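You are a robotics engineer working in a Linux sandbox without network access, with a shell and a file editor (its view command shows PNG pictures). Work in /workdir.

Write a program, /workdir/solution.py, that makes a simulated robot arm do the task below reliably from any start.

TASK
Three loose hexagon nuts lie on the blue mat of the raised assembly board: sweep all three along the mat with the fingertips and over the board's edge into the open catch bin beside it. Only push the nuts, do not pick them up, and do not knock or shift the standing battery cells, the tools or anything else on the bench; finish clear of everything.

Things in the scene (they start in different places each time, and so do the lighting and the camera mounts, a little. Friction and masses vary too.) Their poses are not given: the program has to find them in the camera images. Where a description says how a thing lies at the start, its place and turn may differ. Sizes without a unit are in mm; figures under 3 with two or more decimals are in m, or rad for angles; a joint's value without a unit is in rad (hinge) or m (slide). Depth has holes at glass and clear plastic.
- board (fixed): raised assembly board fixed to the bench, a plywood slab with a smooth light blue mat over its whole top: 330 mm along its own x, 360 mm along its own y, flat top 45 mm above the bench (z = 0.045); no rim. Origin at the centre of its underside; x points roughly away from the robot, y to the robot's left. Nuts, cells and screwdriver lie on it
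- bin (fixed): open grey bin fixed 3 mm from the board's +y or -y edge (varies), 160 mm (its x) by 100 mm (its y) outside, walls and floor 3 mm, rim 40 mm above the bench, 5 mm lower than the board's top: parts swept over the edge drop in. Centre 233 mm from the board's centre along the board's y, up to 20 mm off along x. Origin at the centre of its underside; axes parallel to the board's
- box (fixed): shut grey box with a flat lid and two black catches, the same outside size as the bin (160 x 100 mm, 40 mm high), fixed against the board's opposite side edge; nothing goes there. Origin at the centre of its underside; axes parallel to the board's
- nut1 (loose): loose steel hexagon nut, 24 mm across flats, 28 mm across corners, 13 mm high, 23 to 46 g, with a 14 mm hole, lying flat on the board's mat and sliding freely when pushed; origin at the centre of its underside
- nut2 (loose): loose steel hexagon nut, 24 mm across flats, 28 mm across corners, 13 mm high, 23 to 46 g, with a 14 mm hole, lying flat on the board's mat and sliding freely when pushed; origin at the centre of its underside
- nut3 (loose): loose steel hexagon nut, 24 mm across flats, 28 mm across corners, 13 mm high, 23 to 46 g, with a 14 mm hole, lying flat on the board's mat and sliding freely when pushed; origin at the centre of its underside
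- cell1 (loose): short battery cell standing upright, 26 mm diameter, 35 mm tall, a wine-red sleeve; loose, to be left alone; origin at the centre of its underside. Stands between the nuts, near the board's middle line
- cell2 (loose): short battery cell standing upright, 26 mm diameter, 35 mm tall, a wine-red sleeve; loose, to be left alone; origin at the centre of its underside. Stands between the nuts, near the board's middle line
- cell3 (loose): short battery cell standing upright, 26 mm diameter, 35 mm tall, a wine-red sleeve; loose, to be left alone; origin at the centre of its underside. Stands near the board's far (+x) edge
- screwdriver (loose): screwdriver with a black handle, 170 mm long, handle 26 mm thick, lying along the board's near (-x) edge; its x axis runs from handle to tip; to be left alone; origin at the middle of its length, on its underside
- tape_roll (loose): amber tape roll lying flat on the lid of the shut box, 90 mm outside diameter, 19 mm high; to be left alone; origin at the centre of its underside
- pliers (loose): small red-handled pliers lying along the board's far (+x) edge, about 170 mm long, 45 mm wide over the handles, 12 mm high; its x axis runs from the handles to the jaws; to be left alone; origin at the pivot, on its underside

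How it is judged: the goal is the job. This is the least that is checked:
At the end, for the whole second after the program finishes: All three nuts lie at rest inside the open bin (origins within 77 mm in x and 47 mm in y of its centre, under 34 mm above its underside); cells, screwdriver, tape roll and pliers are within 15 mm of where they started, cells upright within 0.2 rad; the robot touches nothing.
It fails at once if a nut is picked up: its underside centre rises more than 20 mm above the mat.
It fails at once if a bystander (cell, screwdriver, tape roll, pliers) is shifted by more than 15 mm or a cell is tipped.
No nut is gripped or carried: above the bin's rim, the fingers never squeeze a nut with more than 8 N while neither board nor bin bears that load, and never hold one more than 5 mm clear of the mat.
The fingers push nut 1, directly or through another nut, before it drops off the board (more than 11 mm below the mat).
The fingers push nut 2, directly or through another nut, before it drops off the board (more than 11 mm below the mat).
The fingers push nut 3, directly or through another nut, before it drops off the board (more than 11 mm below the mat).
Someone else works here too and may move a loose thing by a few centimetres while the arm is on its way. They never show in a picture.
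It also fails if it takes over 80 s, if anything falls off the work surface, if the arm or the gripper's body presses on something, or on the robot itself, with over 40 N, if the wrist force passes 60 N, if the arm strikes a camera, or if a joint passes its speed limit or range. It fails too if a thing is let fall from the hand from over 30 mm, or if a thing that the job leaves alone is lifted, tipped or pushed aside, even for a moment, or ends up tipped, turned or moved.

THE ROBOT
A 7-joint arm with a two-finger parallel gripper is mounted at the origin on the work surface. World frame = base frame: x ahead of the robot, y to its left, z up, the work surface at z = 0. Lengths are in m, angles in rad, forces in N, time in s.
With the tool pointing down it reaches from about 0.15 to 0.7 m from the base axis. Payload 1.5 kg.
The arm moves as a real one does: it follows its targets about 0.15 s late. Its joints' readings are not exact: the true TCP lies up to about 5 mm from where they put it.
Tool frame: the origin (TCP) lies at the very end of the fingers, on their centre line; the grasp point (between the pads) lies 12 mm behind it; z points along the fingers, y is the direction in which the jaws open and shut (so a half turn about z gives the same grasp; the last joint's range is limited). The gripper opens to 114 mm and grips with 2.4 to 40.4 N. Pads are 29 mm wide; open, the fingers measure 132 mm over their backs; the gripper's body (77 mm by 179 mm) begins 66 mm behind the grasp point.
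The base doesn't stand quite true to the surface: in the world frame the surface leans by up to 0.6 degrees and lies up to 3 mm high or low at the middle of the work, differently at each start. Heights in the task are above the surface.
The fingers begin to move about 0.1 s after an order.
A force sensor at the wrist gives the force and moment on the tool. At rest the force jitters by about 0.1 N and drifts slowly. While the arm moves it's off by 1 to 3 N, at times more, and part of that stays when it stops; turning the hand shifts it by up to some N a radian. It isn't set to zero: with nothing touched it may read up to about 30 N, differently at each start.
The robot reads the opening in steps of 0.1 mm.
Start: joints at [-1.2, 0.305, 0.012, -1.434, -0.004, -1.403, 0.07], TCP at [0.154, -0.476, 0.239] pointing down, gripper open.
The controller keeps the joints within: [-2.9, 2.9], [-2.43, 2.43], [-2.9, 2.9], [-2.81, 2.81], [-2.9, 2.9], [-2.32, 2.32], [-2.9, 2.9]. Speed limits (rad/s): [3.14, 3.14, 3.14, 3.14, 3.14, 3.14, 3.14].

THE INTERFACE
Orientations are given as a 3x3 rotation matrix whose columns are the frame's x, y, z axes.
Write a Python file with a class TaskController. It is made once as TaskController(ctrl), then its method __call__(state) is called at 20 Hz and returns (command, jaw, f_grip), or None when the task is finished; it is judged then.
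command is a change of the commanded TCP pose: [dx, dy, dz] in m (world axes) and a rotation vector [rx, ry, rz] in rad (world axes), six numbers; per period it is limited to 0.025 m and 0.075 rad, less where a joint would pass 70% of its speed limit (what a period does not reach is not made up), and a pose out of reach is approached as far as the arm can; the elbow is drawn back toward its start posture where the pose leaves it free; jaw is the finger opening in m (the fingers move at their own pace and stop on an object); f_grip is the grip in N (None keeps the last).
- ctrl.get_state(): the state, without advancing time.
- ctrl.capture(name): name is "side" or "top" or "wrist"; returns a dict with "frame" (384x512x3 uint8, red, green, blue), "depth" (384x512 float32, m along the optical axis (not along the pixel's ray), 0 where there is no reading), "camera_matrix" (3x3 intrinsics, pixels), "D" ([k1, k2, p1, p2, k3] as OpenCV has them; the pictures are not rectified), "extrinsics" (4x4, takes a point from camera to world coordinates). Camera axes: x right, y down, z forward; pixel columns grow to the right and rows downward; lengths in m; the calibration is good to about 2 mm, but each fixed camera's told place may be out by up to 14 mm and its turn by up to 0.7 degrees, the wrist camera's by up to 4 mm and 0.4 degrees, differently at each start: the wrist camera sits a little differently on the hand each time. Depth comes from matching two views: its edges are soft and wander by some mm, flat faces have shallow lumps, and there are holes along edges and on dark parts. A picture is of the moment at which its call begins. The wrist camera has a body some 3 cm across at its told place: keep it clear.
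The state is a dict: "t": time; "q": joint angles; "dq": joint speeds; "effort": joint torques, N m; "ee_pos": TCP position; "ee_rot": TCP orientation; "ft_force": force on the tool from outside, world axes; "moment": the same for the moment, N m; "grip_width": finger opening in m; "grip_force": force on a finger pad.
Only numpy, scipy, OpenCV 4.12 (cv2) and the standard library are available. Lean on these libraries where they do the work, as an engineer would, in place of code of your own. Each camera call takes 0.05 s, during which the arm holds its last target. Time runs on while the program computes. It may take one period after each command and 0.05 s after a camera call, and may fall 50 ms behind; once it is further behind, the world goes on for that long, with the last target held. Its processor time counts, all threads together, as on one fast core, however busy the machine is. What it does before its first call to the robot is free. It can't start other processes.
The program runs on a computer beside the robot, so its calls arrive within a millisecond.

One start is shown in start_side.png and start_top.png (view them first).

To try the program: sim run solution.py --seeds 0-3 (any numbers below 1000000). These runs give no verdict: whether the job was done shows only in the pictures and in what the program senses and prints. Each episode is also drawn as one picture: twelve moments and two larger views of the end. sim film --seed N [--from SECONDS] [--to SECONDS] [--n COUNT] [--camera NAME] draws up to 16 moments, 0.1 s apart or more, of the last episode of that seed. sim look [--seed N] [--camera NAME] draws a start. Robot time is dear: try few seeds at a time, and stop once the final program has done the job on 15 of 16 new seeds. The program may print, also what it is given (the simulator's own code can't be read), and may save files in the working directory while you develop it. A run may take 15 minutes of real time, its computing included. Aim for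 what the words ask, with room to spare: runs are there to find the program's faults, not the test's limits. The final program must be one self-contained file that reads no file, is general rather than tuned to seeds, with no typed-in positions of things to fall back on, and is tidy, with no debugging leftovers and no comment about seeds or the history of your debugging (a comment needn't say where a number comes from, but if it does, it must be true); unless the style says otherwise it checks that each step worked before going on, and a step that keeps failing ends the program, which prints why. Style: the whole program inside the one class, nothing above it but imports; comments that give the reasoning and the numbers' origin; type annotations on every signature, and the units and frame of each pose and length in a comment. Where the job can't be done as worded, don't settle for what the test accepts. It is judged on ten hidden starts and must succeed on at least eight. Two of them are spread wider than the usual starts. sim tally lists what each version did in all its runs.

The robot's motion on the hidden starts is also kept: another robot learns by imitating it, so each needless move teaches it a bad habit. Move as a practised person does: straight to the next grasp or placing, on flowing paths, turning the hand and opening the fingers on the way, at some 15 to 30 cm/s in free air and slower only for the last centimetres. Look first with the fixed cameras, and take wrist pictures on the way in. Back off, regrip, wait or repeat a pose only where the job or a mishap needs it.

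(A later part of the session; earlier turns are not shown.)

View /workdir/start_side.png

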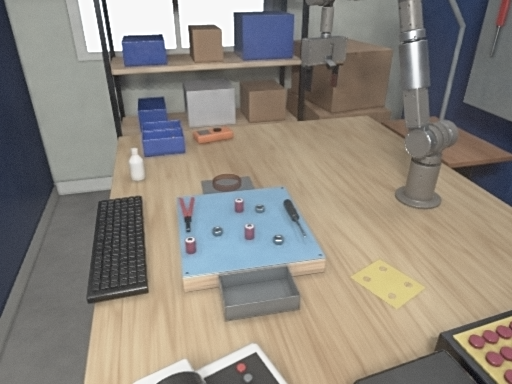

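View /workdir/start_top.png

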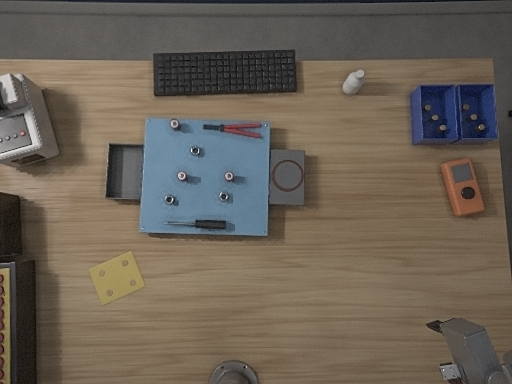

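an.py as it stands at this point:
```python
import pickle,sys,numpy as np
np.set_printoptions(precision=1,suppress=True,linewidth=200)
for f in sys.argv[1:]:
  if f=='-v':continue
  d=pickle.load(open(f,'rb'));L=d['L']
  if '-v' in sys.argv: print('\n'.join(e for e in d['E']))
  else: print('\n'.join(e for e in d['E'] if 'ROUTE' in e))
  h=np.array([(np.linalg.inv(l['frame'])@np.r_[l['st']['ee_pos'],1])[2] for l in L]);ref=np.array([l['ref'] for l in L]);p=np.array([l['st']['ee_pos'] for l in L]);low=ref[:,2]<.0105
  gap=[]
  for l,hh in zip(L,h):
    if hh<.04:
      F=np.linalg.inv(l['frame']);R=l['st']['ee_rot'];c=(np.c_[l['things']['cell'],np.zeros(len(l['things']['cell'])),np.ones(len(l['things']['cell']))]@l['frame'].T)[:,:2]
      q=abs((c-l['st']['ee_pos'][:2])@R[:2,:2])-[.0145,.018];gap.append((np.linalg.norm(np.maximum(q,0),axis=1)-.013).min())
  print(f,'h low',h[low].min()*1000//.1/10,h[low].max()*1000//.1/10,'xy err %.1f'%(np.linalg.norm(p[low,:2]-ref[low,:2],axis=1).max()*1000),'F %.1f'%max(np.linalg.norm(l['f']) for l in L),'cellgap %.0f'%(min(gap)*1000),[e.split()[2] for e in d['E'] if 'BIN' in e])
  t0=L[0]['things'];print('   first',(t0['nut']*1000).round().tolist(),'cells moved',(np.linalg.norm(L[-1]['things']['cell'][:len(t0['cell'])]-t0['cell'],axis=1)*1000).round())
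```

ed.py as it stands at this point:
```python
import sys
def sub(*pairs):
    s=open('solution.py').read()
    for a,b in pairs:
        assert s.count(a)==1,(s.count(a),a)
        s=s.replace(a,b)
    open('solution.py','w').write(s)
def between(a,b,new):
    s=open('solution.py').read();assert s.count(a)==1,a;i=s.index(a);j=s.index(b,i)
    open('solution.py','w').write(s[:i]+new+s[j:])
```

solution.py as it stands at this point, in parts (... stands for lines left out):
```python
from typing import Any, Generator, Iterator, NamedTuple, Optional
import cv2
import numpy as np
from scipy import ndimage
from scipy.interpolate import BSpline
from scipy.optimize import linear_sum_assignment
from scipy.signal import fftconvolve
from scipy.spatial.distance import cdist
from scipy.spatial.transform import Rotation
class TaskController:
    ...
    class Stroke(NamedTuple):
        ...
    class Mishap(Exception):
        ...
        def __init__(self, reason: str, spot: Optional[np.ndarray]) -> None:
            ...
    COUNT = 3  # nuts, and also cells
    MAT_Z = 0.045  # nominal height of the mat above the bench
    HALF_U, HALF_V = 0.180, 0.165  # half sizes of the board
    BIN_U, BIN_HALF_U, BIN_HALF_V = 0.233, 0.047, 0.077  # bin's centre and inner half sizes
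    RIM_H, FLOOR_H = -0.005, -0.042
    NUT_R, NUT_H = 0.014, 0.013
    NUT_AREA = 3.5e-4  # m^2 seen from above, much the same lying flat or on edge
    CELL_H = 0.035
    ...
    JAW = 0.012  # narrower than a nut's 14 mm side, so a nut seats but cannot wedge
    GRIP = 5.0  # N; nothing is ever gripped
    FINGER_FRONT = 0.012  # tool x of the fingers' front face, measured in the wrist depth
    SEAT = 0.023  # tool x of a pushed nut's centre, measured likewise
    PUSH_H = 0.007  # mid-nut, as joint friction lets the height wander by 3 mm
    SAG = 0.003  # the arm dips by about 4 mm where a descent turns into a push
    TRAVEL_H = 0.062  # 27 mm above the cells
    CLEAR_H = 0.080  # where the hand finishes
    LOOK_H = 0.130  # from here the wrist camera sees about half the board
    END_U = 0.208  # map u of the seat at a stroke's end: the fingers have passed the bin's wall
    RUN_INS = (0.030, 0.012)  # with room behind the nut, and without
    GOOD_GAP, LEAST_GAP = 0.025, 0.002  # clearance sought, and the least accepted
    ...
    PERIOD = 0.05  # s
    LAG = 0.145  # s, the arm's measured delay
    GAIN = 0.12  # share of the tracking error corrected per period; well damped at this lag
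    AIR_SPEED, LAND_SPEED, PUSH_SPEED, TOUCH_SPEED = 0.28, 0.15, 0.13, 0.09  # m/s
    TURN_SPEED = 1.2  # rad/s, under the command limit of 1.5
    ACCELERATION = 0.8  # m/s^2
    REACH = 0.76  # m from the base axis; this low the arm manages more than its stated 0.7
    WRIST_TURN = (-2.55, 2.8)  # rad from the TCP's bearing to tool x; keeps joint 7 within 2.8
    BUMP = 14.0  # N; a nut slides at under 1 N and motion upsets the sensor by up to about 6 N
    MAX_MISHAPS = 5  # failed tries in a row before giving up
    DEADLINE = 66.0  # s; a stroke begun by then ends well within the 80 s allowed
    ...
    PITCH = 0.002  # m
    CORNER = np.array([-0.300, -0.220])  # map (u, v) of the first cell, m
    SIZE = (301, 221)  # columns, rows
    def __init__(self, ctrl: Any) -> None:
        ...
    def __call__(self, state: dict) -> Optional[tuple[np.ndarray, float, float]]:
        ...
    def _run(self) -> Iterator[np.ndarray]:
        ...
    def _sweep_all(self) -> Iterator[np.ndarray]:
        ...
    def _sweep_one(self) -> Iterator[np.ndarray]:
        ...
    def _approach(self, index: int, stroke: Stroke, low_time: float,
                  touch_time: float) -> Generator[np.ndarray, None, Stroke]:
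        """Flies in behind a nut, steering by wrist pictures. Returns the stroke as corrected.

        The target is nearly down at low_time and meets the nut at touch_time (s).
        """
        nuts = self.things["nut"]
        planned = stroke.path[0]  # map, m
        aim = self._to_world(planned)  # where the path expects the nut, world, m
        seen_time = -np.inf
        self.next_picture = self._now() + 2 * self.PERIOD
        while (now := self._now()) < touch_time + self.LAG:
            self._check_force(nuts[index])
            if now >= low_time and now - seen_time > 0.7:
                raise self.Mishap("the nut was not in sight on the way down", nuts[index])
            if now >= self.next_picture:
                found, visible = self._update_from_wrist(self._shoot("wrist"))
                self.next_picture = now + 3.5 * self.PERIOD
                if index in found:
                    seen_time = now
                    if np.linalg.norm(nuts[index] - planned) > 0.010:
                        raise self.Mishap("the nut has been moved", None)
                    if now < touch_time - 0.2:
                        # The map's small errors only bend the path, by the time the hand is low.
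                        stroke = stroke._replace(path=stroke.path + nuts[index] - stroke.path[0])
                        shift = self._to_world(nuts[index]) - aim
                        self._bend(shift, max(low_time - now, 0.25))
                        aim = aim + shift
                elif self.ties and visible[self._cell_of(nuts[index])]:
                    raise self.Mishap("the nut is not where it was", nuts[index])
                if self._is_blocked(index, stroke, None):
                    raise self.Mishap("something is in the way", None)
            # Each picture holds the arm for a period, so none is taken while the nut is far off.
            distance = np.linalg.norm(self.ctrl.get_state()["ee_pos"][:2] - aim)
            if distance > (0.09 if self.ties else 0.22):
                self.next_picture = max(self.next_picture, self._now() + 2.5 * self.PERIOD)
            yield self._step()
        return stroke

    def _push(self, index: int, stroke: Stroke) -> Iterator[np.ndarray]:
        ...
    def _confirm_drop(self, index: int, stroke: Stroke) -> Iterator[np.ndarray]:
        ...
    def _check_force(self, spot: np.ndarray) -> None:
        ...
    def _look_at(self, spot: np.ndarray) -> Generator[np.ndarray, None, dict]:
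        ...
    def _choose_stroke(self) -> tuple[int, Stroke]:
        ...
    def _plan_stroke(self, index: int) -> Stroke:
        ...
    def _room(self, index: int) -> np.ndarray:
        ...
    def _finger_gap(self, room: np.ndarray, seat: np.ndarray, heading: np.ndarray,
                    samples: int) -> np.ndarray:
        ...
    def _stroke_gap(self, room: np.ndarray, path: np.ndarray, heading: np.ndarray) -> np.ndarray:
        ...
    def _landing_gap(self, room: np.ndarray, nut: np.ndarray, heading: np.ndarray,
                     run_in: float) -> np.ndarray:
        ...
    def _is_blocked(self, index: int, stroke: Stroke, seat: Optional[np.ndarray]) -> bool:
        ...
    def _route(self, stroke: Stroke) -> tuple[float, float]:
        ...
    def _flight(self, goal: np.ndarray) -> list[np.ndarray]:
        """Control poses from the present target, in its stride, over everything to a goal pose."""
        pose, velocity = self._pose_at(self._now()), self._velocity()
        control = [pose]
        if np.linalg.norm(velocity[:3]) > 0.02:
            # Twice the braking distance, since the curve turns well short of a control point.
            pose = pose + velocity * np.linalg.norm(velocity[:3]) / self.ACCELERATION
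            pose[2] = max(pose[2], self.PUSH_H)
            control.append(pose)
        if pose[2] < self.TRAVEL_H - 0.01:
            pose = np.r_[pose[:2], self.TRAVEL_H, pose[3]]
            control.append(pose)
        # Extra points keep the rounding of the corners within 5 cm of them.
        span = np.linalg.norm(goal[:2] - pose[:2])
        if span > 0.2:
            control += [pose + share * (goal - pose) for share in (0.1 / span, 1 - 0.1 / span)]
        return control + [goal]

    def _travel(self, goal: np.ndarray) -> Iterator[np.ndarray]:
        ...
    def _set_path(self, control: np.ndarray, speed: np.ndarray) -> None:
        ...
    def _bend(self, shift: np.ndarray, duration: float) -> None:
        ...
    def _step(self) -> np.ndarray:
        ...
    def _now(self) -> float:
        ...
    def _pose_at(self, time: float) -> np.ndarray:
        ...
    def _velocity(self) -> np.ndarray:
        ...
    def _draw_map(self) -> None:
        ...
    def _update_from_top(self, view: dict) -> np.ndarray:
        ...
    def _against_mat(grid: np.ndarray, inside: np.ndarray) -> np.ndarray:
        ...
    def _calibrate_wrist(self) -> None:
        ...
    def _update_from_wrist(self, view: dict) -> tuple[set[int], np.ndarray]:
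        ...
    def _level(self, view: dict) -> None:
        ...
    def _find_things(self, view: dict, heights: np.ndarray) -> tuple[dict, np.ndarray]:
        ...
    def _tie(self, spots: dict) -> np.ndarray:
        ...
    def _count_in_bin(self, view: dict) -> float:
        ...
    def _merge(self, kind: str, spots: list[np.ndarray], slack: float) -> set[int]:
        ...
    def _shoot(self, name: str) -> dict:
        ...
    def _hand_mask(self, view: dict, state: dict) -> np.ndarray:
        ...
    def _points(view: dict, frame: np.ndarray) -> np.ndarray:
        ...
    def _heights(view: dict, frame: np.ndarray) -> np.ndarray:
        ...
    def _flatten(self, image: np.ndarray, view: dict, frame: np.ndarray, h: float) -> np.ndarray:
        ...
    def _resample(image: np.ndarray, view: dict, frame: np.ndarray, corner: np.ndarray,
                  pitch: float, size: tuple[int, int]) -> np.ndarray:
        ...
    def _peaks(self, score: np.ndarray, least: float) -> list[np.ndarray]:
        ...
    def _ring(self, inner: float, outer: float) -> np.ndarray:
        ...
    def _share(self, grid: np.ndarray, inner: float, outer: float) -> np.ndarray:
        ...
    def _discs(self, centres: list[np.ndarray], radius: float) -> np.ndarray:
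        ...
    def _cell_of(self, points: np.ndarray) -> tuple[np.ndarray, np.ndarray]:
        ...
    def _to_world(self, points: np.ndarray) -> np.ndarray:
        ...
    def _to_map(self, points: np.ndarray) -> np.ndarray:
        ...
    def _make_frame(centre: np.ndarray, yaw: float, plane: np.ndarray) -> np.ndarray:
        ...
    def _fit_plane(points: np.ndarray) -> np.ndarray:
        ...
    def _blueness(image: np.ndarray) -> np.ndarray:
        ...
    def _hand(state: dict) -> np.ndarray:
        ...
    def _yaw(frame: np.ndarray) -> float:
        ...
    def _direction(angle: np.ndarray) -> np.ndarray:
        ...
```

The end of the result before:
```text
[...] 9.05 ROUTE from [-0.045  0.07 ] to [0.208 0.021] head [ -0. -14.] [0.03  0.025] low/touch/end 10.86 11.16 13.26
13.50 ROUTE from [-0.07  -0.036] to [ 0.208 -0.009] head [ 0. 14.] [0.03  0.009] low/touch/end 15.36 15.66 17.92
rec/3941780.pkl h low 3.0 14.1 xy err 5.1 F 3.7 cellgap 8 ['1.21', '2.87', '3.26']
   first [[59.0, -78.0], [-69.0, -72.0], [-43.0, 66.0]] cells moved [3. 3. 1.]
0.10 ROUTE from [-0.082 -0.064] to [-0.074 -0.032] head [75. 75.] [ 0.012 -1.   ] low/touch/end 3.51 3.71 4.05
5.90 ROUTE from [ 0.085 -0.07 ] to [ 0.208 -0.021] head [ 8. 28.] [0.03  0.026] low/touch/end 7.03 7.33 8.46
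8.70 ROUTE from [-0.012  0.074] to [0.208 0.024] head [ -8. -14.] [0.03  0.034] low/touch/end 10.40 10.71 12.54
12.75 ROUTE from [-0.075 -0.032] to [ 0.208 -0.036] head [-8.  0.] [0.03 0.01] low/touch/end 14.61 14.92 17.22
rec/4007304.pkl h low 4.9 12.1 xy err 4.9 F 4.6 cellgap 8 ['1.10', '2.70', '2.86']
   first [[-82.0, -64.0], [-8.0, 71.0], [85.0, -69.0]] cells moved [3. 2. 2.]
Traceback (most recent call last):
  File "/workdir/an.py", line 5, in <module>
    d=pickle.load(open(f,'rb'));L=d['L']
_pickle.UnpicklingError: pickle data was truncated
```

```bash
cd /workdir; python3 an.py -v A/4258106.pkl | cut -c1-170 | head -60; sim film --seed 22 --from 2.7 --to 5.7 --n 16 --camera wrist
```

View /workdir/pics/film_21_24.png

```text
0.10 TOP [98, 75, -57, 75, -11, -72, 63, 4, -48, 0, 103, -137] 
0.16 ROUTE from [ 0.009 -0.09 ] to [ 0.208 -0.018] head [-8. 28.] [0.03  0.021] low/touch/end 3.54 3.85 5.64
2.56 W h=138.2 ties 3 rel [[15.0, -119.7], [136.2, -23.9]] | [104, 104, -56, 76, -11, -72, 63, 4, -48, -1, 103, -137]
3.01 W h=122.4 ties 5 rel [[106.0, -182.5], [-45.6, -151.6], [27.1, -16.4]] | [98, 76, -57, 75, -12, -72, 63, 4, -47, -1, 103, -137]
3.21 W h=97.0 ties 5 rel [[102.2, -185.7], [-51.4, -162.6], [15.4, -24.5]] | [98, 75, -58, 74, -11, -72, 62, 4, -47, -1, 103, -137]
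3.41 W h=62.9 ties 5 rel [[-44.4, -162.6], [21.1, -23.9]] | [104, 104, -57, 74, -12, -72, 62, 3, -47, -1, 103, -137]
3.46 MOVED
3.61 W h=32.6 ties 5 rel [[-36.3, -156.3], [30.1, -18.6]] | [104, 104, -57, 74, -12, -72, 62, 3, -48, -2, 103, -137]
3.66 ROUTE from [-0.012 -0.072] to [ 0.208 -0.018] head [ 8. 14.] [0.03  0.024] low/touch/end 4.62 4.92 6.76
3.76 W h=15.4 ties 5 rel [[25.5, -16.3]] | [104, 104, -85, 66, -11, -72, 62, 3, -46, -2, 103, -137]
3.96 W h=15.4 ties 5 rel [[23.8, -14.9]] | [104, 104, -85, 66, 2, -71, 62, 3, -46, -2, 103, -137]
4.01 ROUTE from [ 0.002 -0.071] to [ 0.208 -0.018] head [ 8. 14.] [0.03  0.028] low/touch/end 4.63 4.94 6.67
4.11 W h=35.4 ties 5 rel [[18.2, -16.2]] | [104, 104, -85, 66, 2, -71, 62, 4, -46, -2, 103, -137]
4.31 W h=59.0 ties 5 rel [[-29.9, -157.5], [34.5, -13.9]] | [104, 104, -57, 74, 2, -71, 62, 3, -47, -1, 103, -137]
4.51 W h=55.4 ties 5 rel [[7.2, -156.0], [52.6, -5.6]] | [104, 104, -56, 74, 2, -71, 62, 3, -47, -1, 103, -137]
4.71 W h=34.5 ties 5 rel [[15.4, -153.5], [54.0, -1.8]] | [104, 104, -56, 74, 2, -72, 62, 3, -47, -1, 103, -137]
4.91 W h=14.0 ties 5 rel [[42.3, 0.6]] | [104, 104, -85, 66, 2, -72, 62, 3, -47, -1, 103, -137]
5.11 W h=8.6 ties 5 rel [[24.0, 1.3]] | [104, 104, -85, 66, 7, -70, 62, 3, -45, -1, 103, -137]
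5.41 W h=7.5 ties 5 rel [[23.8, -0.7]] | [104, 104, -85, 66, 42, -63, 63, 3, -45, -1, 103, -134]
5.71 W h=7.3 ties 5 rel [[74.1, -119.1], [23.7, -0.3]] | [98, 74, -85, 66, 81, -54, 63, 3, -45, -1, 105, -135]
6.01 W h=7.3 ties 5 rel [[38.5, -120.1], [23.6, -0.5]] | [98, 75, -85, 66, 116, -44, 64, 5, -45, -1, 105, -135]
6.81 W h=6.8 ties 5 rel [] | [104, 104, -85, 66, 64, 5, -45, -1, 105, -135]
6.86 BIN 1.38
6.91 TOP [98, 75, -57, 75, 64, 5, -45, -1, 105, -135] 
6.91 ROUTE from [-0.085  0.066] to [0.208 0.012] head [  8. -14.] [0.03  0.021] low/touch/end 8.83 9.14 11.57
8.26 W h=62.4 ties 5 rel [[-8.9, -43.5]] | [104, 104, -57, 74, 61, 5, -45, -1, 105, -135]
8.31 MOVED
8.46 W h=61.7 ties 5 rel [[32.8, -23.8]] | [104, 104, -57, 73, 61, 5, -48, 0, 105, -135]
8.51 ROUTE from [-0.057  0.073] to [0.208 0.012] head [  0. -14.] [0.03  0.022] low/touch/end 9.42 9.73 11.94
8.61 W h=58.3 ties 5 rel [[59.4, -12.8]] | [104, 104, -57, 73, 61, 5, -48, 0, 105, -135]
8.81 W h=50.2 ties 5 rel [[87.7, -0.3]] | [104, 104, -57, 73, 61, 5, -49, 0, 105, -135]
9.16 W h=58.9 ties 5 rel [[75.5, 0.2]] | [104, 104, -56, 73, 61, 5, -49, 0, 105, -135]
9.36 W h=49.5 ties 5 rel [[54.8, -1.0]] | [104, 104, -57, 74, 61, 5, -49, 0, 105, -135]
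9.56 W h=24.1 ties 5 rel [[50.5, -0.8]] | [104, 104, -57, 74, 61, 5, -49, 0, 105, -135]
9.76 W h=10.2 ties 5 rel [[36.8, 0.5]] | [104, 104, -57, 74, 61, 5, -48, 0, 105, -135]
9.96 W h=6.6 ties 5 rel [[24.2, 0.2]] | [104, 104, -47, 76, 61, 5, -48, 0, 105, -135]
10.26 W h=5.9 ties 5 rel [[23.5, -0.4]] | [104, 104, -8, 73, 59, 6, -47, 1, 105, -135]
10.56 W h=6.4 ties 5 rel [[89.6, -20.8], [23.8, -0.2]] | [98, 76, 30, 67, 62, 6, -47, 1, 105, -135]
10.86 W h=6.8 ties 5 rel [[49.6, -25.3], [23.7, -0.2]] | [98, 76, 67, 58, 63, 6, -47, 1, 105, -135]
11.16 W h=7.0 ties 5 rel [[11.1, -28.4], [23.6, 0.1]] | [99, 78, 103, 47, 64, 7, -47, 1, 105, -135]
11.46 W h=7.4 ties 5 rel [[23.7, -0.4]] | [104, 104, 140, 35, 64, 7, -47, 1, 105, -135]
12.06 W h=7.2 ties 5 rel [] | [104, 104, 64, 7, -47, 1, 105, -135]
12.11 BIN 1.78
12.16 TOP [98, 75, 64, 7, -47, 1, 105, -135] 
12.16 ROUTE from [0.104 0.104] to [ 0.208 -0.003] head [  0. -28.] [0.03  0.006] low/touch/end 13.45 13.76 15.57
12.86 W h=61.9 ties 5 rel [] | [104, 104, 64, 7, -47, 1, 105, -135]
12.91 MOVED
13.06 W h=62.8 ties 5 rel [[-1.1, -6.2]] | [99, 76, 63, 7, -47, 1, 105, -135]
13.11 ROUTE from [0.099 0.076] to [0.208 0.042] head [-17. -14.] [0.03  0.024] low/touch/end 13.98 14.29 15.26
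13.21 W h=58.7 ties 5 rel [[24.5, 8.2]] | [98, 76, 63, 6, -47, 1, 105, -135]
13.41 W h=53.1 ties 5 rel [[49.6, 27.6]] | [99, 76, 63, 7, -47, 1, 105, -135]
13.61 W h=57.7 ties 5 rel [[57.2, 29.0]] | [99, 76, 63, 6, -47, 1, 105, -135]
13.81 W h=58.8 ties 5 rel [[57.0, 10.0]] | [99, 76, 63, 7, -47, 1, 105, -135]
14.01 W h=38.6 ties 5 rel [[52.8, -0.1]] | [99, 76, 63, 6, -47, 1, 105, -135]
14.21 W h=13.9 ties 5 rel [[45.6, 0.3]] | [99, 76, 63, 7, -47, 1, 105, -135]
14.41 W h=7.9 ties 5 rel [[25.8, 1.4]] | [99, 77, 63, 7, -47, 1, 105, -135]
14.61 W h=7.7 ties 5 rel [[21.8, -0.1]] | [121, 70, 64, 6, -47, 1, 105, -135]
15.36 W h=6.8 ties 5 rel [] | [64, 6, -47, 1, 105, -135]
15.41 BIN 2.73
A/4258106.pkl h low 5.8 13.9 xy err 3.3 F 4.3 cellgap 19 ['1.38', '1.78', '2.73']
picture: /workdir/pics/part_1_22.png
```

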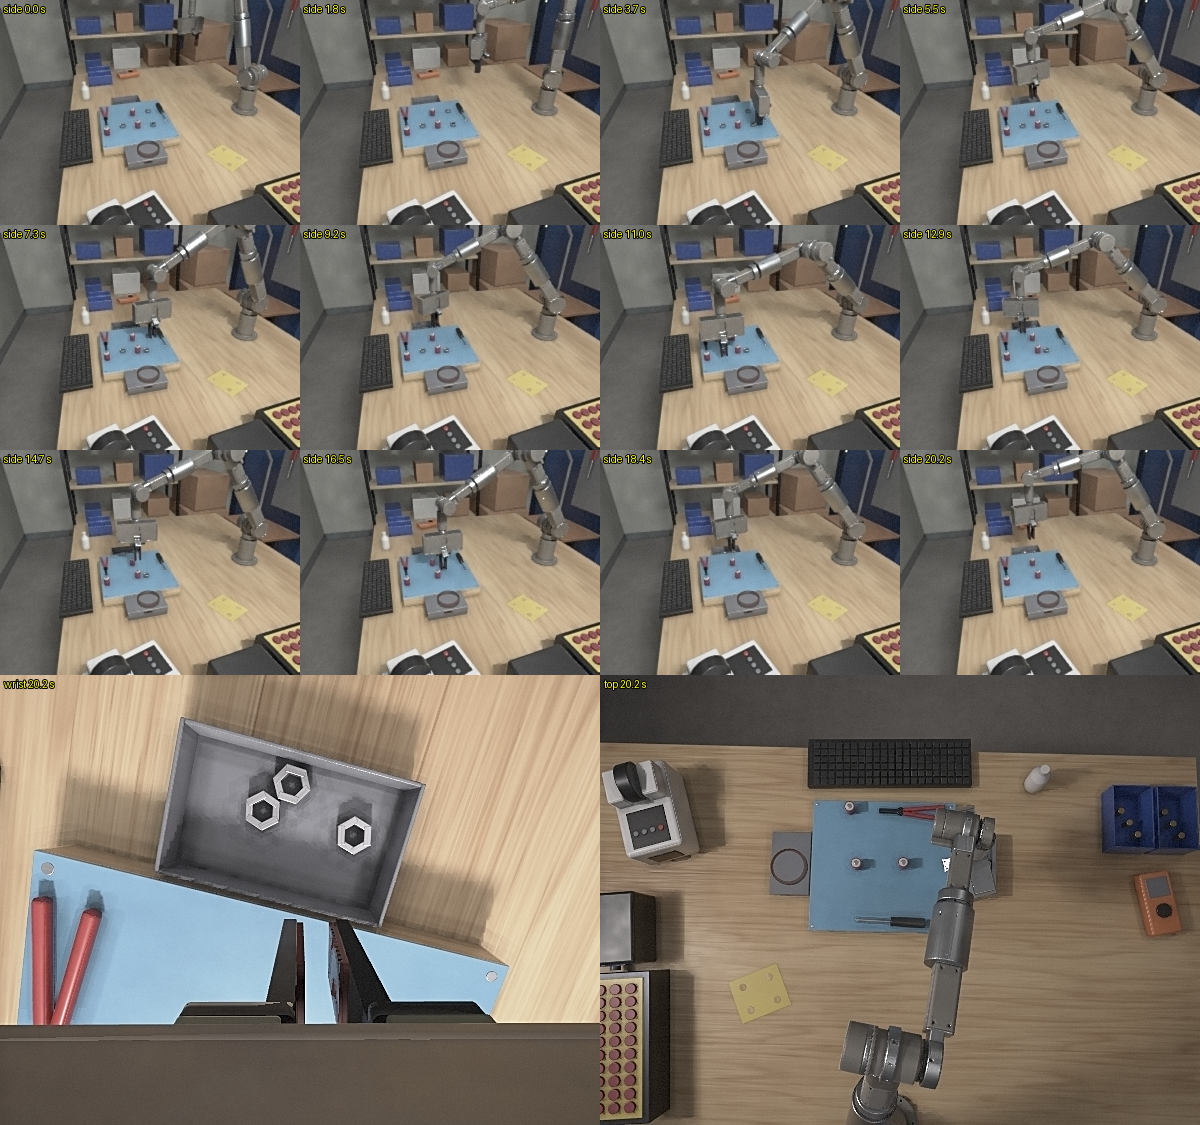

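```bash
cd /workdir; python3 - <<'E'
from ed import *
between("        if np.linalg.norm(velocity[:3]) > 0.02:","        # Extra points keep",'''        speed, safe_h = np.linalg.norm(velocity[:3]), self.TRAVEL_H - 0.01
        if pose[2] < safe_h:
            # Down among the things on the mat, the only safe way is up.
            pose = np.r_[pose[:2], self.TRAVEL_H, pose[3]]
            control.append(pose)
        elif speed > 0.02:
            # Twice the braking distance, since the curve turns well short of a control point.
            pose = pose + velocity * speed / self.ACCELERATION
            pose[2] = max(pose[2], safe_h)
            control.append(pose)
''')
sub(("(0.09 if self.ties else 0.22)","(0.09 if self.drops else 0.22)"),
("            # Each picture holds the arm for a period, so none is taken while the nut is far off.\n","            # Each picture holds the arm for a period, so none is taken until the nut can come\n            # into view, which is sooner on the high first approach.\n"),
("Control poses from the present target, in its stride, over everything to a goal pose.","Control poses from the present target, over everything on the mat, to a goal pose."),
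("within 5 cm of them","within 5 cm of them on a long flight"))
E
python3 - <<'E'
import pickle,glob
print(max(l['st']['grip_force'] for f in glob.glob('/workdir/old/*.pkl') for l in pickle.load(open(f,'rb'))['L']))
E
awk 'length>100{print FILENAME":"FNR": "length}' solution.py; cat solution.py
```

```text
0.675810492544997
solution.py:216: 101
solution.py:224: 103
solution.py:296: 101
solution.py:307: 102
solution.py:332: 101
solution.py:354: 101
solution.py:516: 104
solution.py:538: 101
solution.py:557: 108
solution.py:581: 103
solution.py:650: 102
solution.py:755: 101
solution.py:795: 103
from typing import Any, Generator, Iterator, NamedTuple, Optional

import cv2
import numpy as np
from scipy import ndimage
from scipy.interpolate import BSpline
from scipy.optimize import linear_sum_assignment
from scipy.signal import fftconvolve
from scipy.spatial.distance import cdist
from scipy.spatial.transform import Rotation


class TaskController:
    """Sweeps three nuts off the board into the bin, one stroke each.

    The fingertips, held a little apart, form a shallow fork too narrow to take a nut. The hand
    pushes along its own x axis, so the wrist camera watches both the nut and the way ahead.
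    The top camera draws the map; the wrist camera ties it to the arm and keeps it up to date.

    Lengths are in m, angles in rad, times in s and forces in N throughout. Frames:
      world  the robot's base frame.
      tool   origin at the TCP, x towards the wrist camera, z along the fingers.
      map    origin at the centre of the mat's top; u points to the bin, v across, h up.
      pose   (world x, world y, h of the TCP, world yaw of tool x), the tool pointing down.
    """

    class Stroke(NamedTuple):
        """One planned push."""
        path: np.ndarray  # (n, 2) centre of the nut, map frame, m
        heading: np.ndarray  # (n,) direction of the push, map frame, rad
        run_in: float  # how far short of the nut the fingers come down, m
        clearance: float  # least gap of nut and fingers to anything else, m

    class Mishap(Exception):
        """A step went wrong. The spot (map frame, m), if any, needs a look before going on."""

        def __init__(self, reason: str, spot: Optional[np.ndarray]) -> None:
            super().__init__(reason)
            self.reason, self.spot = reason, spot

    # Sizes from the task, m; heights are h in the map frame.
    COUNT = 3  # nuts, and also cells
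    MAT_Z = 0.045  # nominal height of the mat above the bench
    HALF_U, HALF_V = 0.180, 0.165  # half sizes of the board
    BIN_U, BIN_HALF_U, BIN_HALF_V = 0.233, 0.047, 0.077  # bin's centre and inner half sizes
    RIM_H, FLOOR_H = -0.005, -0.042
    NUT_R, NUT_H = 0.014, 0.013
    NUT_AREA = 3.5e-4  # m^2 seen from above, much the same lying flat or on edge
    CELL_H = 0.035

    # The fork, m.
    JAW = 0.012  # narrower than a nut's 14 mm side, so a nut seats but cannot wedge
    GRIP = 5.0  # N; nothing is ever gripped
    FINGER_FRONT = 0.012  # tool x of the fingers' front face, measured in the wrist depth
    SEAT = 0.023  # tool x of a pushed nut's centre, measured likewise
    PUSH_H = 0.007  # mid-nut, as joint friction lets the height wander by 3 mm
    SAG = 0.003  # the arm dips by about 4 mm where a descent turns into a push
    TRAVEL_H = 0.062  # 27 mm above the cells
    CLEAR_H = 0.080  # where the hand finishes
    LOOK_H = 0.130  # from here the wrist camera sees about half the board
    END_U = 0.208  # map u of the seat at a stroke's end: the fingers have passed the bin's wall
    RUN_INS = (0.030, 0.012)  # with room behind the nut, and without
    GOOD_GAP, LEAST_GAP = 0.025, 0.002  # clearance sought, and the least accepted

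    # Motion.
    PERIOD = 0.05  # s
    LAG = 0.145  # s, the arm's measured delay
    GAIN = 0.12  # share of the tracking error corrected per period; well damped at this lag
    AIR_SPEED, LAND_SPEED, PUSH_SPEED, TOUCH_SPEED = 0.28, 0.15, 0.13, 0.09  # m/s
    TURN_SPEED = 1.2  # rad/s, under the command limit of 1.5
    ACCELERATION = 0.8  # m/s^2
    REACH = 0.76  # m from the base axis; this low the arm manages more than its stated 0.7
    WRIST_TURN = (-2.55, 2.8)  # rad from the TCP's bearing to tool x; keeps joint 7 within 2.8
    BUMP = 14.0  # N; a nut slides at under 1 N and motion upsets the sensor by up to about 6 N
    MAX_MISHAPS = 5  # failed tries in a row before giving up
    DEADLINE = 66.0  # s; a stroke begun by then ends well within the 80 s allowed

    # The map's grid: rows run along v, columns along u.
    PITCH = 0.002  # m
    CORNER = np.array([-0.300, -0.220])  # map (u, v) of the first cell, m
    SIZE = (301, 221)  # columns, rows

    def __init__(self, ctrl: Any) -> None:
        self.ctrl = ctrl
        self.u, self.v = np.meshgrid(*[c + self.PITCH * np.arange(n)
                                       for c, n in zip(self.CORNER, self.SIZE)])  # map, m
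        self.on_board = (abs(self.u) < self.HALF_U) & (abs(self.v) < self.HALF_V)
        self.rays: dict[str, np.ndarray] = {}  # per camera, each pixel's ray at unit depth

        self.top_frame = np.eye(4)  # map to world, as the top camera has it
        self.frame = np.eye(4)  # map to world, as the arm has it
        self.mount = np.zeros(3)  # correction of the wrist camera's place, tool frame, m
        self.bin_v = 0.0  # map v of the bin's centre, m
        self.things: dict[str, list[np.ndarray]] = {"nut": [], "cell": []}  # map (u, v), m
        self.landmarks: dict[str, np.ndarray] = {}  # the same as first seen from the top
        self.ties = 0  # how many landmarks tie the map to the arm
        self.tools = np.zeros(self.u.shape, bool)  # grid cells under any other obstacle
        self.drops: list[float] = []  # map v at which each nut went over the edge, m

        self.times = np.zeros(1)  # s, of the poses in the path being followed
        self.poses = np.zeros((1, 4))
        self.sent = np.zeros(4)  # last target: world x, y, z in m and yaw in rad
        self.history: list[np.ndarray] = []  # recent targets, each preceded by its time
        self.mat_row = np.array([0.0, 0.0, self.MAT_Z])  # mat's world z = row . (x, y, 1)
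        self.rest_force = np.zeros(3)  # what the wrist sensor reads in free air, world, N
        self.next_picture = np.inf  # s
        self.commands = self._run()

    def __call__(self, state: dict) -> Optional[tuple[np.ndarray, float, float]]:
        command = next(self.commands, None)
        return None if command is None else (command, self.JAW, self.GRIP)

    # ------------------------------------------------------------------ the job

    def _run(self) -> Iterator[np.ndarray]:
        """The whole job, as one command per period."""
        state = self.ctrl.get_state()
        self.sent = np.r_[state["ee_pos"], self._yaw(state["ee_rot"])]
        self.history = [np.r_[state["t"], self.sent]]
        self.poses = (self.sent - [0, 0, self.MAT_Z, 0])[None]
        self.rest_force = np.array(state["ft_force"])
        try:
            self._calibrate_wrist()
            self._draw_map()
            yield from self._sweep_all()
            print("Done: all three nuts were swept into the bin.")
        except RuntimeError as reason:
            print(f"Stopped with {len(self.drops)} of {self.COUNT} nuts seen in the bin: {reason}.")
        # Lifting clear takes longer than the last nut needs to stop tumbling (about 0.5 s).
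        pose = self._pose_at(self._now())
        yield from self._travel(np.r_[pose[:2], max(pose[2], self.CLEAR_H), pose[3]])

    def _sweep_all(self) -> Iterator[np.ndarray]:
        """Sweeps nut after nut, trying again after a mishap."""
        mishaps = 0
        while len(self.drops) < self.COUNT:
            if self._now() > self.DEADLINE:
                raise RuntimeError("time ran out")
            try:
                yield from self._sweep_one()
                mishaps = 0
            except self.Mishap as mishap:
                mishaps += 1
                if mishaps > self.MAX_MISHAPS:
                    raise RuntimeError(f"{mishap.reason}, and trying again did not help") from None
                print(f"Planning again at {self._now():.1f} s: {mishap.reason}.")
                if mishap.spot is not None:
                    yield from self._look_at(mishap.spot)

    def _sweep_one(self) -> Iterator[np.ndarray]:
        """Sweeps the next nut into the bin, in one unbroken motion."""
        index, stroke = self._choose_stroke()
        low_time, touch_time = self._route(stroke)
        stroke = yield from self._approach(index, stroke, low_time, touch_time)
        yield from self._push(index, stroke)
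        yield from self._confirm_drop(index, stroke)
        if len(self.drops) < self.COUNT:
            # The arm is off to one side, so the top camera can spot what has been moved.
            self._update_from_top(self._shoot("top"))

    def _approach(self, index: int, stroke: Stroke, low_time: float,
                  touch_time: float) -> Generator[np.ndarray, None, Stroke]:
        """Flies in behind a nut, steering by wrist pictures. Returns the stroke as corrected.

        The target is nearly down at low_time and meets the nut at touch_time (s).
        """
        nuts = self.things["nut"]
        planned = stroke.path[0]  # map, m
        aim = self._to_world(planned)  # where the path expects the nut, world, m
        seen_time = -np.inf
        self.next_picture = self._now() + 2 * self.PERIOD
        while (now := self._now()) < touch_time + self.LAG:
            self._check_force(nuts[index])
            if now >= low_time and now - seen_time > 0.7:
                raise self.Mishap("the nut was not in sight on the way down", nuts[index])
            if now >= self.next_picture:
                found, visible = self._update_from_wrist(self._shoot("wrist"))
                self.next_picture = now + 3.5 * self.PERIOD
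                if index in found:
                    seen_time = now
                    if np.linalg.norm(nuts[index] - planned) > 0.010:
                        raise self.Mishap("the nut has been moved", None)
                    if now < touch_time - 0.2:
                        # The map's small errors only bend the path, by the time the hand is low.
                        stroke = stroke._replace(path=stroke.path + nuts[index] - stroke.path[0])
                        shift = self._to_world(nuts[index]) - aim
                        self._bend(shift, max(low_time - now, 0.25))
                        aim = aim + shift
                elif self.ties and visible[self._cell_of(nuts[index])]:
                    raise self.Mishap("the nut is not where it was", nuts[index])
                if self._is_blocked(index, stroke, None):
                    raise self.Mishap("something is in the way", None)
            # Each picture holds the arm for a period, so none is taken until the nut can come
            # into view, which is sooner on the high first approach.
            distance = np.linalg.norm(self.ctrl.get_state()["ee_pos"][:2] - aim)
            if distance > (0.09 if self.drops else 0.22):
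                self.next_picture = max(self.next_picture, self._now() + 2.5 * self.PERIOD)
            yield self._step()
        return stroke

    def _push(self, index: int, stroke: Stroke) -> Iterator[np.ndarray]:
        """Follows the stroke to its end, watching that the nut stays in the fork."""
        nuts = self.things["nut"]
        unseen = 0
        while (now := self._now()) < self.times[-1] + 2 * self.PERIOD:
            state = self.ctrl.get_state()
            seat = self._to_map((state["ee_pos"] + self.SEAT * state["ee_rot"][:, 0])[:2])
            self._check_force(seat)
            if seat[0] > self.HALF_U - 2 * self.NUT_R:
                self.next_picture = np.inf  # the nut is about to tip over the edge
            if now >= self.next_picture:
                nuts[index] = seat
                found, _ = self._update_from_wrist(self._shoot("wrist"))
                self.next_picture = now + 5.5 * self.PERIOD
                unseen = 0 if index in found else unseen + 1
                aside = (self._to_world(nuts[index]) - self._to_world(seat)) @ state["ee_rot"][:2, 1]
                if unseen > 1 or abs(aside) > self.NUT_R:
                    raise self.Mishap("the nut slipped off the fingers", nuts[index])
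                if self._is_blocked(index, stroke, seat):
                    raise self.Mishap("something is in the way", seat)
            yield self._step()

    def _confirm_drop(self, index: int, stroke: Stroke) -> Iterator[np.ndarray]:
        """Checks from the end of a stroke, where the camera hangs over the bin, that the nut is in."""
        nuts = self.things["nut"]
        nuts.pop(index)
        left = len(nuts)
        view = self._shoot("wrist")
        self._update_from_wrist(view)
        # A nut against a wall shows only about half of its area.
        needed = len(self.drops) + 0.4
        if len(nuts) > left or self._count_in_bin(view) < needed:
            view = yield from self._look_at(stroke.path[-1])
            if len(nuts) > left or self._count_in_bin(view) < needed:
                raise self.Mishap("the nut did not arrive in the bin", None)
        self.drops.append(float(stroke.path[-1, 1]))

    def _check_force(self, spot: np.ndarray) -> None:
        """Breaks off the work at a spot (map, m) if the fingers meet more than a sliding nut."""
        if np.linalg.norm(self.ctrl.get_state()["ft_force"] - self.rest_force) > self.BUMP:
            raise self.Mishap("the fingers bumped into something", spot)

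    def _look_at(self, spot: np.ndarray) -> Generator[np.ndarray, None, dict]:
        """After a mishap: rises to hold the wrist camera over a spot (map, m). Returns its view."""
        yaw = self._pose_at(self._now())[3]
        back = 0.04 * self._direction(yaw)  # keeps the fingers from hiding the spot
        yield from self._travel(np.r_[self._to_world(spot) - back, self.LOOK_H, yaw])
        view = self._shoot("wrist")
        found, visible = self._update_from_wrist(view)
        if self.ties:
            nuts = self.things["nut"]
            nuts[:] = [n for i, n in enumerate(nuts) if i in found or not visible[self._cell_of(n)]]
        return view

    # ------------------------------------------------------------------ planning

    def _choose_stroke(self) -> tuple[int, Stroke]:
        """Takes the nut nearest the bin that has a roomy way out, or else the roomiest."""
        nuts = self.things["nut"]
        if not nuts:
            raise self.Mishap("no further nut can be found on the mat", np.zeros(2))
        strokes = {}
        for index in np.argsort([-nut[0] for nut in nuts]).tolist():
            strokes[index] = self._plan_stroke(index)
            if strokes[index].clearance > self.GOOD_GAP / 2:
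                break
        index = list(strokes)[np.argmax([stroke.clearance for stroke in strokes.values()])]
        if strokes[index].clearance < self.LEAST_GAP:
            raise self.Mishap("no nut has a clear way to the bin", nuts[index])
        return index, strokes[index]

    def _plan_stroke(self, index: int) -> Stroke:
        """Picks the best of a family of cubic Bezier curves from a nut to the bin's mouth."""
< truncated lines 288-595 >
...(xs), len(ys)))
        across = ndimage.gaussian_filter1d(tips[:, abs(xs) < 0.006].mean(axis=1), 2, order=1)
        pads, fronts = [], []
        for side in (-1, 1):
            # The dark fingers stand out against the bench at the pad's face and at their front.
            near = abs(ys - side * state["grip_width"] / 2) < 0.008
            pads.append(ys[near][np.argmin(side * across[near])])
            finger = abs(ys - pads[-1] - side * 0.0055) < 0.0015
            along = ndimage.gaussian_filter1d(tips[finger].mean(axis=0), 2, order=1)
            fronts.append(xs[np.argmax(along)])
        # Their known spacing gives the camera's distance, their middle its sideways place.
        scale = state["grip_width"] / (pads[1] - pads[0])
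        seen = np.array([np.mean(fronts), np.mean(pads), 0])
        mount = np.array([self.FINGER_FRONT, 0, 0]) + scale * (told - seen) - told
        if abs(mount).max() < 0.006:  # the told place is good to 4 mm and 0.4 degrees
            self.mount = mount

    def _update_from_wrist(self, view: dict) -> tuple[set[int], np.ndarray]:
        """Refreshes the mat's plane and the map.

        Returns the indices of the nuts seen, and the grid cells where a nut could not be missed.
        """
        self._level(view)
        heights = self._heights(view, self.frame)
        spots, visible = self._find_things(view, heights)
        shift = self._tie(spots)
        if not self.ties:
            return set(), visible
        if shift.any():
            spots, visible = self._find_things(view, heights)
        found = self._merge("nut", spots["nut"], 0)
        self._merge("cell", spots["cell"], 0)

        # Bare mat clears the tools' grid; raised patches that are no nut or cell mark it.
        self.tools &= ~(abs(self._flatten(heights, view, self.frame, 0)) < 0.003)
        known = self.things["nut"] + self.things["cell"]
        labels, count = ndimage.label(heights[::2, ::2] > 0.006)
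        rows, columns = np.nonzero(labels)
        camera = np.linalg.inv(self.frame) @ view["pose"]
        points = view["rays"][2 * rows, 2 * columns] * view["depth"][2 * rows, 2 * columns, None]
        cells = self._cell_of(points @ camera[:2, :3].T + camera[:2, 3])
        patch = labels[rows, columns]
        owned = self._discs(known, 0.020)
        size = np.bincount(patch, minlength=count + 1)
        other = (size > 15) & (np.bincount(patch, owned[cells], count + 1) < 0.5 * size)
        self.tools[cells[0][other[patch]], cells[1][other[patch]]] = True
        self.tools &= ~owned
        return found, visible

    def _level(self, view: dict) -> None:
        """Refits the mat's plane, if enough of the mat is in a wrist picture."""
        coarse = {**view, "rays": view["rays"][::6, ::6], "depth": view["depth"][::6, ::6]}
        u, v, h = np.moveaxis(self._points(coarse, self.frame), 2, 0)
        mat = (coarse["depth"] > 0) & (abs(u) < self.HALF_U - 0.01) & (abs(v) < self.HALF_V - 0.01)
        mat &= abs(h) < (0.005 if self.ties else 0.03)
        if mat.sum() > 500 and min(u[mat].std(), v[mat].std()) > 0.02:
            plane = self._fit_plane(self._points(coarse, np.eye(4))[mat])
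            self.frame = self._make_frame(self.frame[:2, 3], self._yaw(self.frame), plane)

    def _find_things(self, view: dict, heights: np.ndarray) -> tuple[dict, np.ndarray]:
        """Nuts and cells (map, m) in a wrist picture, and where a nut would be in full view."""
        # Side walls count from the lower threshold up, so the grid lies midway up that part.
        relief = self._flatten(heights, view, self.frame, (0.006 + self.NUT_H) / 2)
        top = (relief > 0.006) & (relief < 0.018)
        # A nut's top is a ring with a hole inside and nothing of its height outside.
        score = (self._share(top, 0.008, 0.012) - self._share(top, 0.017, 0.021)
                 - 0.5 * self._share(top, 0, 0.004))
        nuts = self._peaks(score * self.on_board, 0.6)
        visible = self._share(relief < 0.018, 0, 0.016) > 0.93
        top = abs(self._flatten(heights, view, self.frame, self.CELL_H - 0.002) - self.CELL_H) < 0.005
        score = self._share(top, 0, 0.012) - self._share(top, 0.017, 0.021)
        return {"nut": nuts, "cell": self._peaks(score, 0.75)}, visible

    def _tie(self, spots: dict) -> np.ndarray:
        """Moves the map so that the top camera's landmarks lie where the wrist camera sees them.

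        The top camera's told pose can displace the map by 30 mm. Landmarks must agree on the
        shift, so one that has been moved is outvoted. Returns the shift (map frame, m).
        """
        pairs = np.vstack([(np.reshape(spots[kind], (-1, 1, 2)) - marks).reshape(-1, 2)
                           for kind, marks in self.landmarks.items()])
        pairs = pairs[np.linalg.norm(pairs, axis=1) < (0.008 if self.ties else 0.042)]
        agree = cdist(pairs, pairs) < 0.006
        votes = agree.sum(axis=1)
        if votes.max(initial=0) <= max(self.ties, 1):
            return np.zeros(2)
        self.ties = int(votes.max())
        shift = pairs[agree[votes.argmax()]].mean(axis=0)
        self.frame[:3, 3] += self.frame[:3, :2] @ shift
        return shift

    def _count_in_bin(self, view: dict) -> float:
        """How many nuts' worth of the bin's floor is covered in a wrist picture."""
        u, v, h = np.moveaxis(self._points(view, self.frame), 2, 0)
        # The margins leave out the walls, whose feet are blurred in depth.
        covered = ((abs(u - self.BIN_U) < self.BIN_HALF_U - 0.005)
                   & (abs(v - self.bin_v) < self.BIN_HALF_V - 0.008)
                   & (h > self.FLOOR_H + 0.009) & (h < self.RIM_H))
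        area = np.sum((view["depth"][covered] / view["camera_matrix"][0, 0]) ** 2)
        return float(area / self.NUT_AREA)

    # ------------------------------------------------------------------ shared helpers

    def _merge(self, kind: str, spots: list[np.ndarray], slack: float) -> set[int]:
        """Matches sightings (map, m) to known things, moving those out by more than slack (m)."""
        known = self.things[kind]
        distance = cdist(np.reshape(spots, (-1, 2)), np.reshape(known, (-1, 2)))
        limit = 0.08  # things are moved by a few centimetres at most
        matches = {i: j for i, j in zip(*linear_sum_assignment(np.minimum(distance, limit)))
                   if distance[i, j] < limit}
        for i, spot in enumerate(spots):
            if i in matches:
                if distance[i, matches[i]] >= slack:
                    known[matches[i]] = spot
            elif len(known) < self.COUNT - (len(self.drops) if kind == "nut" else 0):
                matches[i] = len(known)
                known.append(spot)
        return set(matches.values())

    def _shoot(self, name: str) -> dict:
        """Takes a picture and adds its pixels' rays and its pose (camera to world)."""
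        state = self.ctrl.get_state()
        view = dict(self.ctrl.capture(name))
        view["D"] = np.asarray(view["D"], float)
        if name not in self.rays:
            rows, columns = view["depth"].shape
            pixels = np.dstack(np.meshgrid(np.arange(columns), np.arange(rows))).astype(np.float32)
            flat = cv2.undistortPoints(pixels.reshape(-1, 1, 2), view["camera_matrix"], view["D"])
            self.rays[name] = np.dstack([flat.reshape(rows, columns, 2),
                                         np.ones((rows, columns), np.float32)])
        view["rays"], view["pose"] = self.rays[name], np.array(view["extrinsics"], float)
        if name == "wrist":
            view["pose"][:3, 3] += state["ee_rot"] @ self.mount
            view["depth"] = np.where(self._hand_mask(view, state), np.float32(0), view["depth"])
        return view

    def _hand_mask(self, view: dict, state: dict) -> np.ndarray:
        """The pixels of a wrist picture that show the hand itself."""
        to_camera = np.linalg.inv(view["pose"]) @ self._hand(state)
        mask = np.zeros(view["depth"].shape, np.uint8)
        inner = state["grip_width"] / 2
        for side in (-1, 1):
            # Each finger thickens from 9 mm at its tip to 15 mm at 70 mm up (tool frame, m).
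            corners = np.array([[x, side * (inner + y), z, 1]
                                for x in (-0.0145, self.FINGER_FRONT)
                                for y, z in ((0, 0), (0.009, 0), (0, -0.07), (0.015, -0.07))])
            pixels, _ = cv2.projectPoints(corners @ to_camera[:3].T, np.zeros(3), np.zeros(3),
                                          view["camera_matrix"], view["D"])
            cv2.fillConvexPoly(mask, cv2.convexHull(pixels.round().astype(np.int32)), 1)
        # The gripper's body is nearer than 0.115 m; the widening covers soft depth edges.
        mask[(view["depth"] > 0) & (view["depth"] < 0.115)] = 1
        return cv2.dilate(mask, np.ones((11, 11), np.uint8)) > 0

    @staticmethod
    def _points(view: dict, frame: np.ndarray) -> np.ndarray:
        """Each pixel's point (m) in a frame (given as frame to world)."""
        camera = (np.linalg.inv(frame) @ view["pose"]).astype(np.float32)
        return cv2.transform(view["rays"] * view["depth"][..., None], camera[:3])

    @staticmethod
    def _heights(view: dict, frame: np.ndarray) -> np.ndarray:
        """Each pixel's height (m) in a frame (given as frame to world); NaN where unknown."""
        row = (np.linalg.inv(frame) @ view["pose"])[2].astype(np.float32)
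        heights = cv2.transform(view["rays"], row[None, :3]) * view["depth"] + row[3]
        return np.where(view["depth"] > 0, heights, np.float32(np.nan))

    def _flatten(self, image: np.ndarray, view: dict, frame: np.ndarray, h: float) -> np.ndarray:
        """An image laid onto the map's grid, true to place for things at height h (m)."""
        return self._resample(image, view, frame, np.r_[self.CORNER, h], self.PITCH, self.SIZE)

    @staticmethod
    def _resample(image: np.ndarray, view: dict, frame: np.ndarray, corner: np.ndarray,
                  pitch: float, size: tuple[int, int]) -> np.ndarray:
        """An image sampled on a grid parallel to a frame's xy plane; corner and pitch in m."""
        grid = np.array([[pitch, 0, corner[0]], [0, pitch, corner[1]], [0, 0, corner[2]], [0, 0, 1]])
        to_camera = (np.linalg.inv(view["pose"]) @ frame @ grid)[:3]
        maps = cv2.initUndistortRectifyMap(view["camera_matrix"], view["D"],
                                           np.linalg.inv(to_camera), np.eye(3), size, cv2.CV_32FC1)
        # Heights must not be blended: one unknown pixel would spoil its neighbours.
        blend = cv2.INTER_NEAREST if np.isnan(image).any() else cv2.INTER_LINEAR
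        return cv2.remap(image.astype(np.float32), *maps, blend, borderValue=(np.nan,) * 3)

    def _peaks(self, score: np.ndarray, least: float) -> list[np.ndarray]:
        """Centres (map, m) of the peaks of a score grid that pass a least score, best first."""
        score, spots = score.copy(), []
        while score.max() > least and len(spots) < 3 * self.COUNT:
            peak = np.unravel_index(score.argmax(), score.shape)
            near = np.nonzero(self._discs([np.array([self.u[peak], self.v[peak]])], 0.022))
            cap = np.maximum(score[near] - 0.7 * score[peak], 0)
            spots.append(np.average([self.u[near], self.v[near]], axis=1, weights=cap))
            score[near] = 0
        return spots

    def _ring(self, inner: float, outer: float) -> np.ndarray:
        """A ring-shaped kernel on the grid; radii in m."""
        steps = self.PITCH * np.arange(-int(outer / self.PITCH), int(outer / self.PITCH) + 1)
        radius = np.hypot(*np.meshgrid(steps, steps))
        return ((radius >= inner) & (radius <= outer)).astype(np.uint8)

    def _share(self, grid: np.ndarray, inner: float, outer: float) -> np.ndarray:
        """A grid's mean over a ring round each cell; radii in m."""
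        ring = self._ring(inner, outer)
        return fftconvolve(grid.astype(np.float32), ring / np.float32(ring.sum()), mode="same")

    def _discs(self, centres: list[np.ndarray], radius: float) -> np.ndarray:
        """The grid cells within a radius (m) of any of the centres (map, m)."""
        mask = np.zeros(self.u.shape, np.uint8)
        for centre in centres:
            row, column = self._cell_of(centre)
            cv2.circle(mask, (int(column), int(row)), round(radius / self.PITCH), 1, -1)
        return mask > 0

    def _cell_of(self, points: np.ndarray) -> tuple[np.ndarray, np.ndarray]:
        """Grid rows and columns of points (map, m)."""
        return tuple(np.clip(((points[..., k] - float(self.CORNER[k])) / self.PITCH + 0.5).astype(int),
                             0, self.SIZE[k] - 1) for k in (1, 0))

    def _to_world(self, points: np.ndarray) -> np.ndarray:
        """World (x, y) of map (u, v), m."""
        return points @ self.frame[:2, :2].T + self.frame[:2, 3]

    def _to_map(self, points: np.ndarray) -> np.ndarray:
        """Map (u, v) of world (x, y), m."""
        return (points - self.frame[:2, 3]) @ self.frame[:2, :2]

    @staticmethod
    def _make_frame(centre: np.ndarray, yaw: float, plane: np.ndarray) -> np.ndarray:
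        """Map to world for a centre (world x, y, m), a yaw (rad) and the mat's plane."""
        frame = np.eye(4)
        frame[:3, :3] = Rotation.from_euler("z", yaw).as_matrix()
        frame[:2, 3] = centre
        frame[2] += plane @ frame[[0, 1, 3]]  # a shear, as the mat leans by a degree at most
        return frame

    @staticmethod
    def _fit_plane(points: np.ndarray) -> np.ndarray:
        """(a, b, c) of z = a x + b y + c through most of the points (world, m)."""
        if len(points) < 100:
            raise RuntimeError("a camera gives too little depth")
        design = np.c_[points[:, :2], np.ones(len(points))].astype(float)
        plane = np.array([0, 0, np.median(points[:, 2])])
        for _ in range(4):
            miss = abs(design @ plane - points[:, 2])
            keep = miss <= 3 * np.median(miss)
            plane = np.linalg.lstsq(design[keep], points[keep, 2], rcond=None)[0]
        return plane

    @staticmethod
    def _blueness(image: np.ndarray) -> np.ndarray:
        """Blue against red, which shade leaves much the same."""
        red, blue = image[..., 0].astype(np.float32), image[..., 2].astype(np.float32)
        return np.nan_to_num((blue - red) / (blue + red + 1))

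    @staticmethod
    def _hand(state: dict) -> np.ndarray:
        """Tool to world."""
        return np.block([[state["ee_rot"], np.reshape(state["ee_pos"], (3, 1))], [np.eye(4)[3]]])

    @staticmethod
    def _yaw(frame: np.ndarray) -> float:
        """World yaw (rad) of a frame's x axis."""
        return float(np.arctan2(frame[1, 0], frame[0, 0]))

    @staticmethod
    def _direction(angle: np.ndarray) -> np.ndarray:
        """Unit vectors at angles (rad)."""
        return np.stack([np.cos(angle), np.sin(angle)], axis=-1)
```

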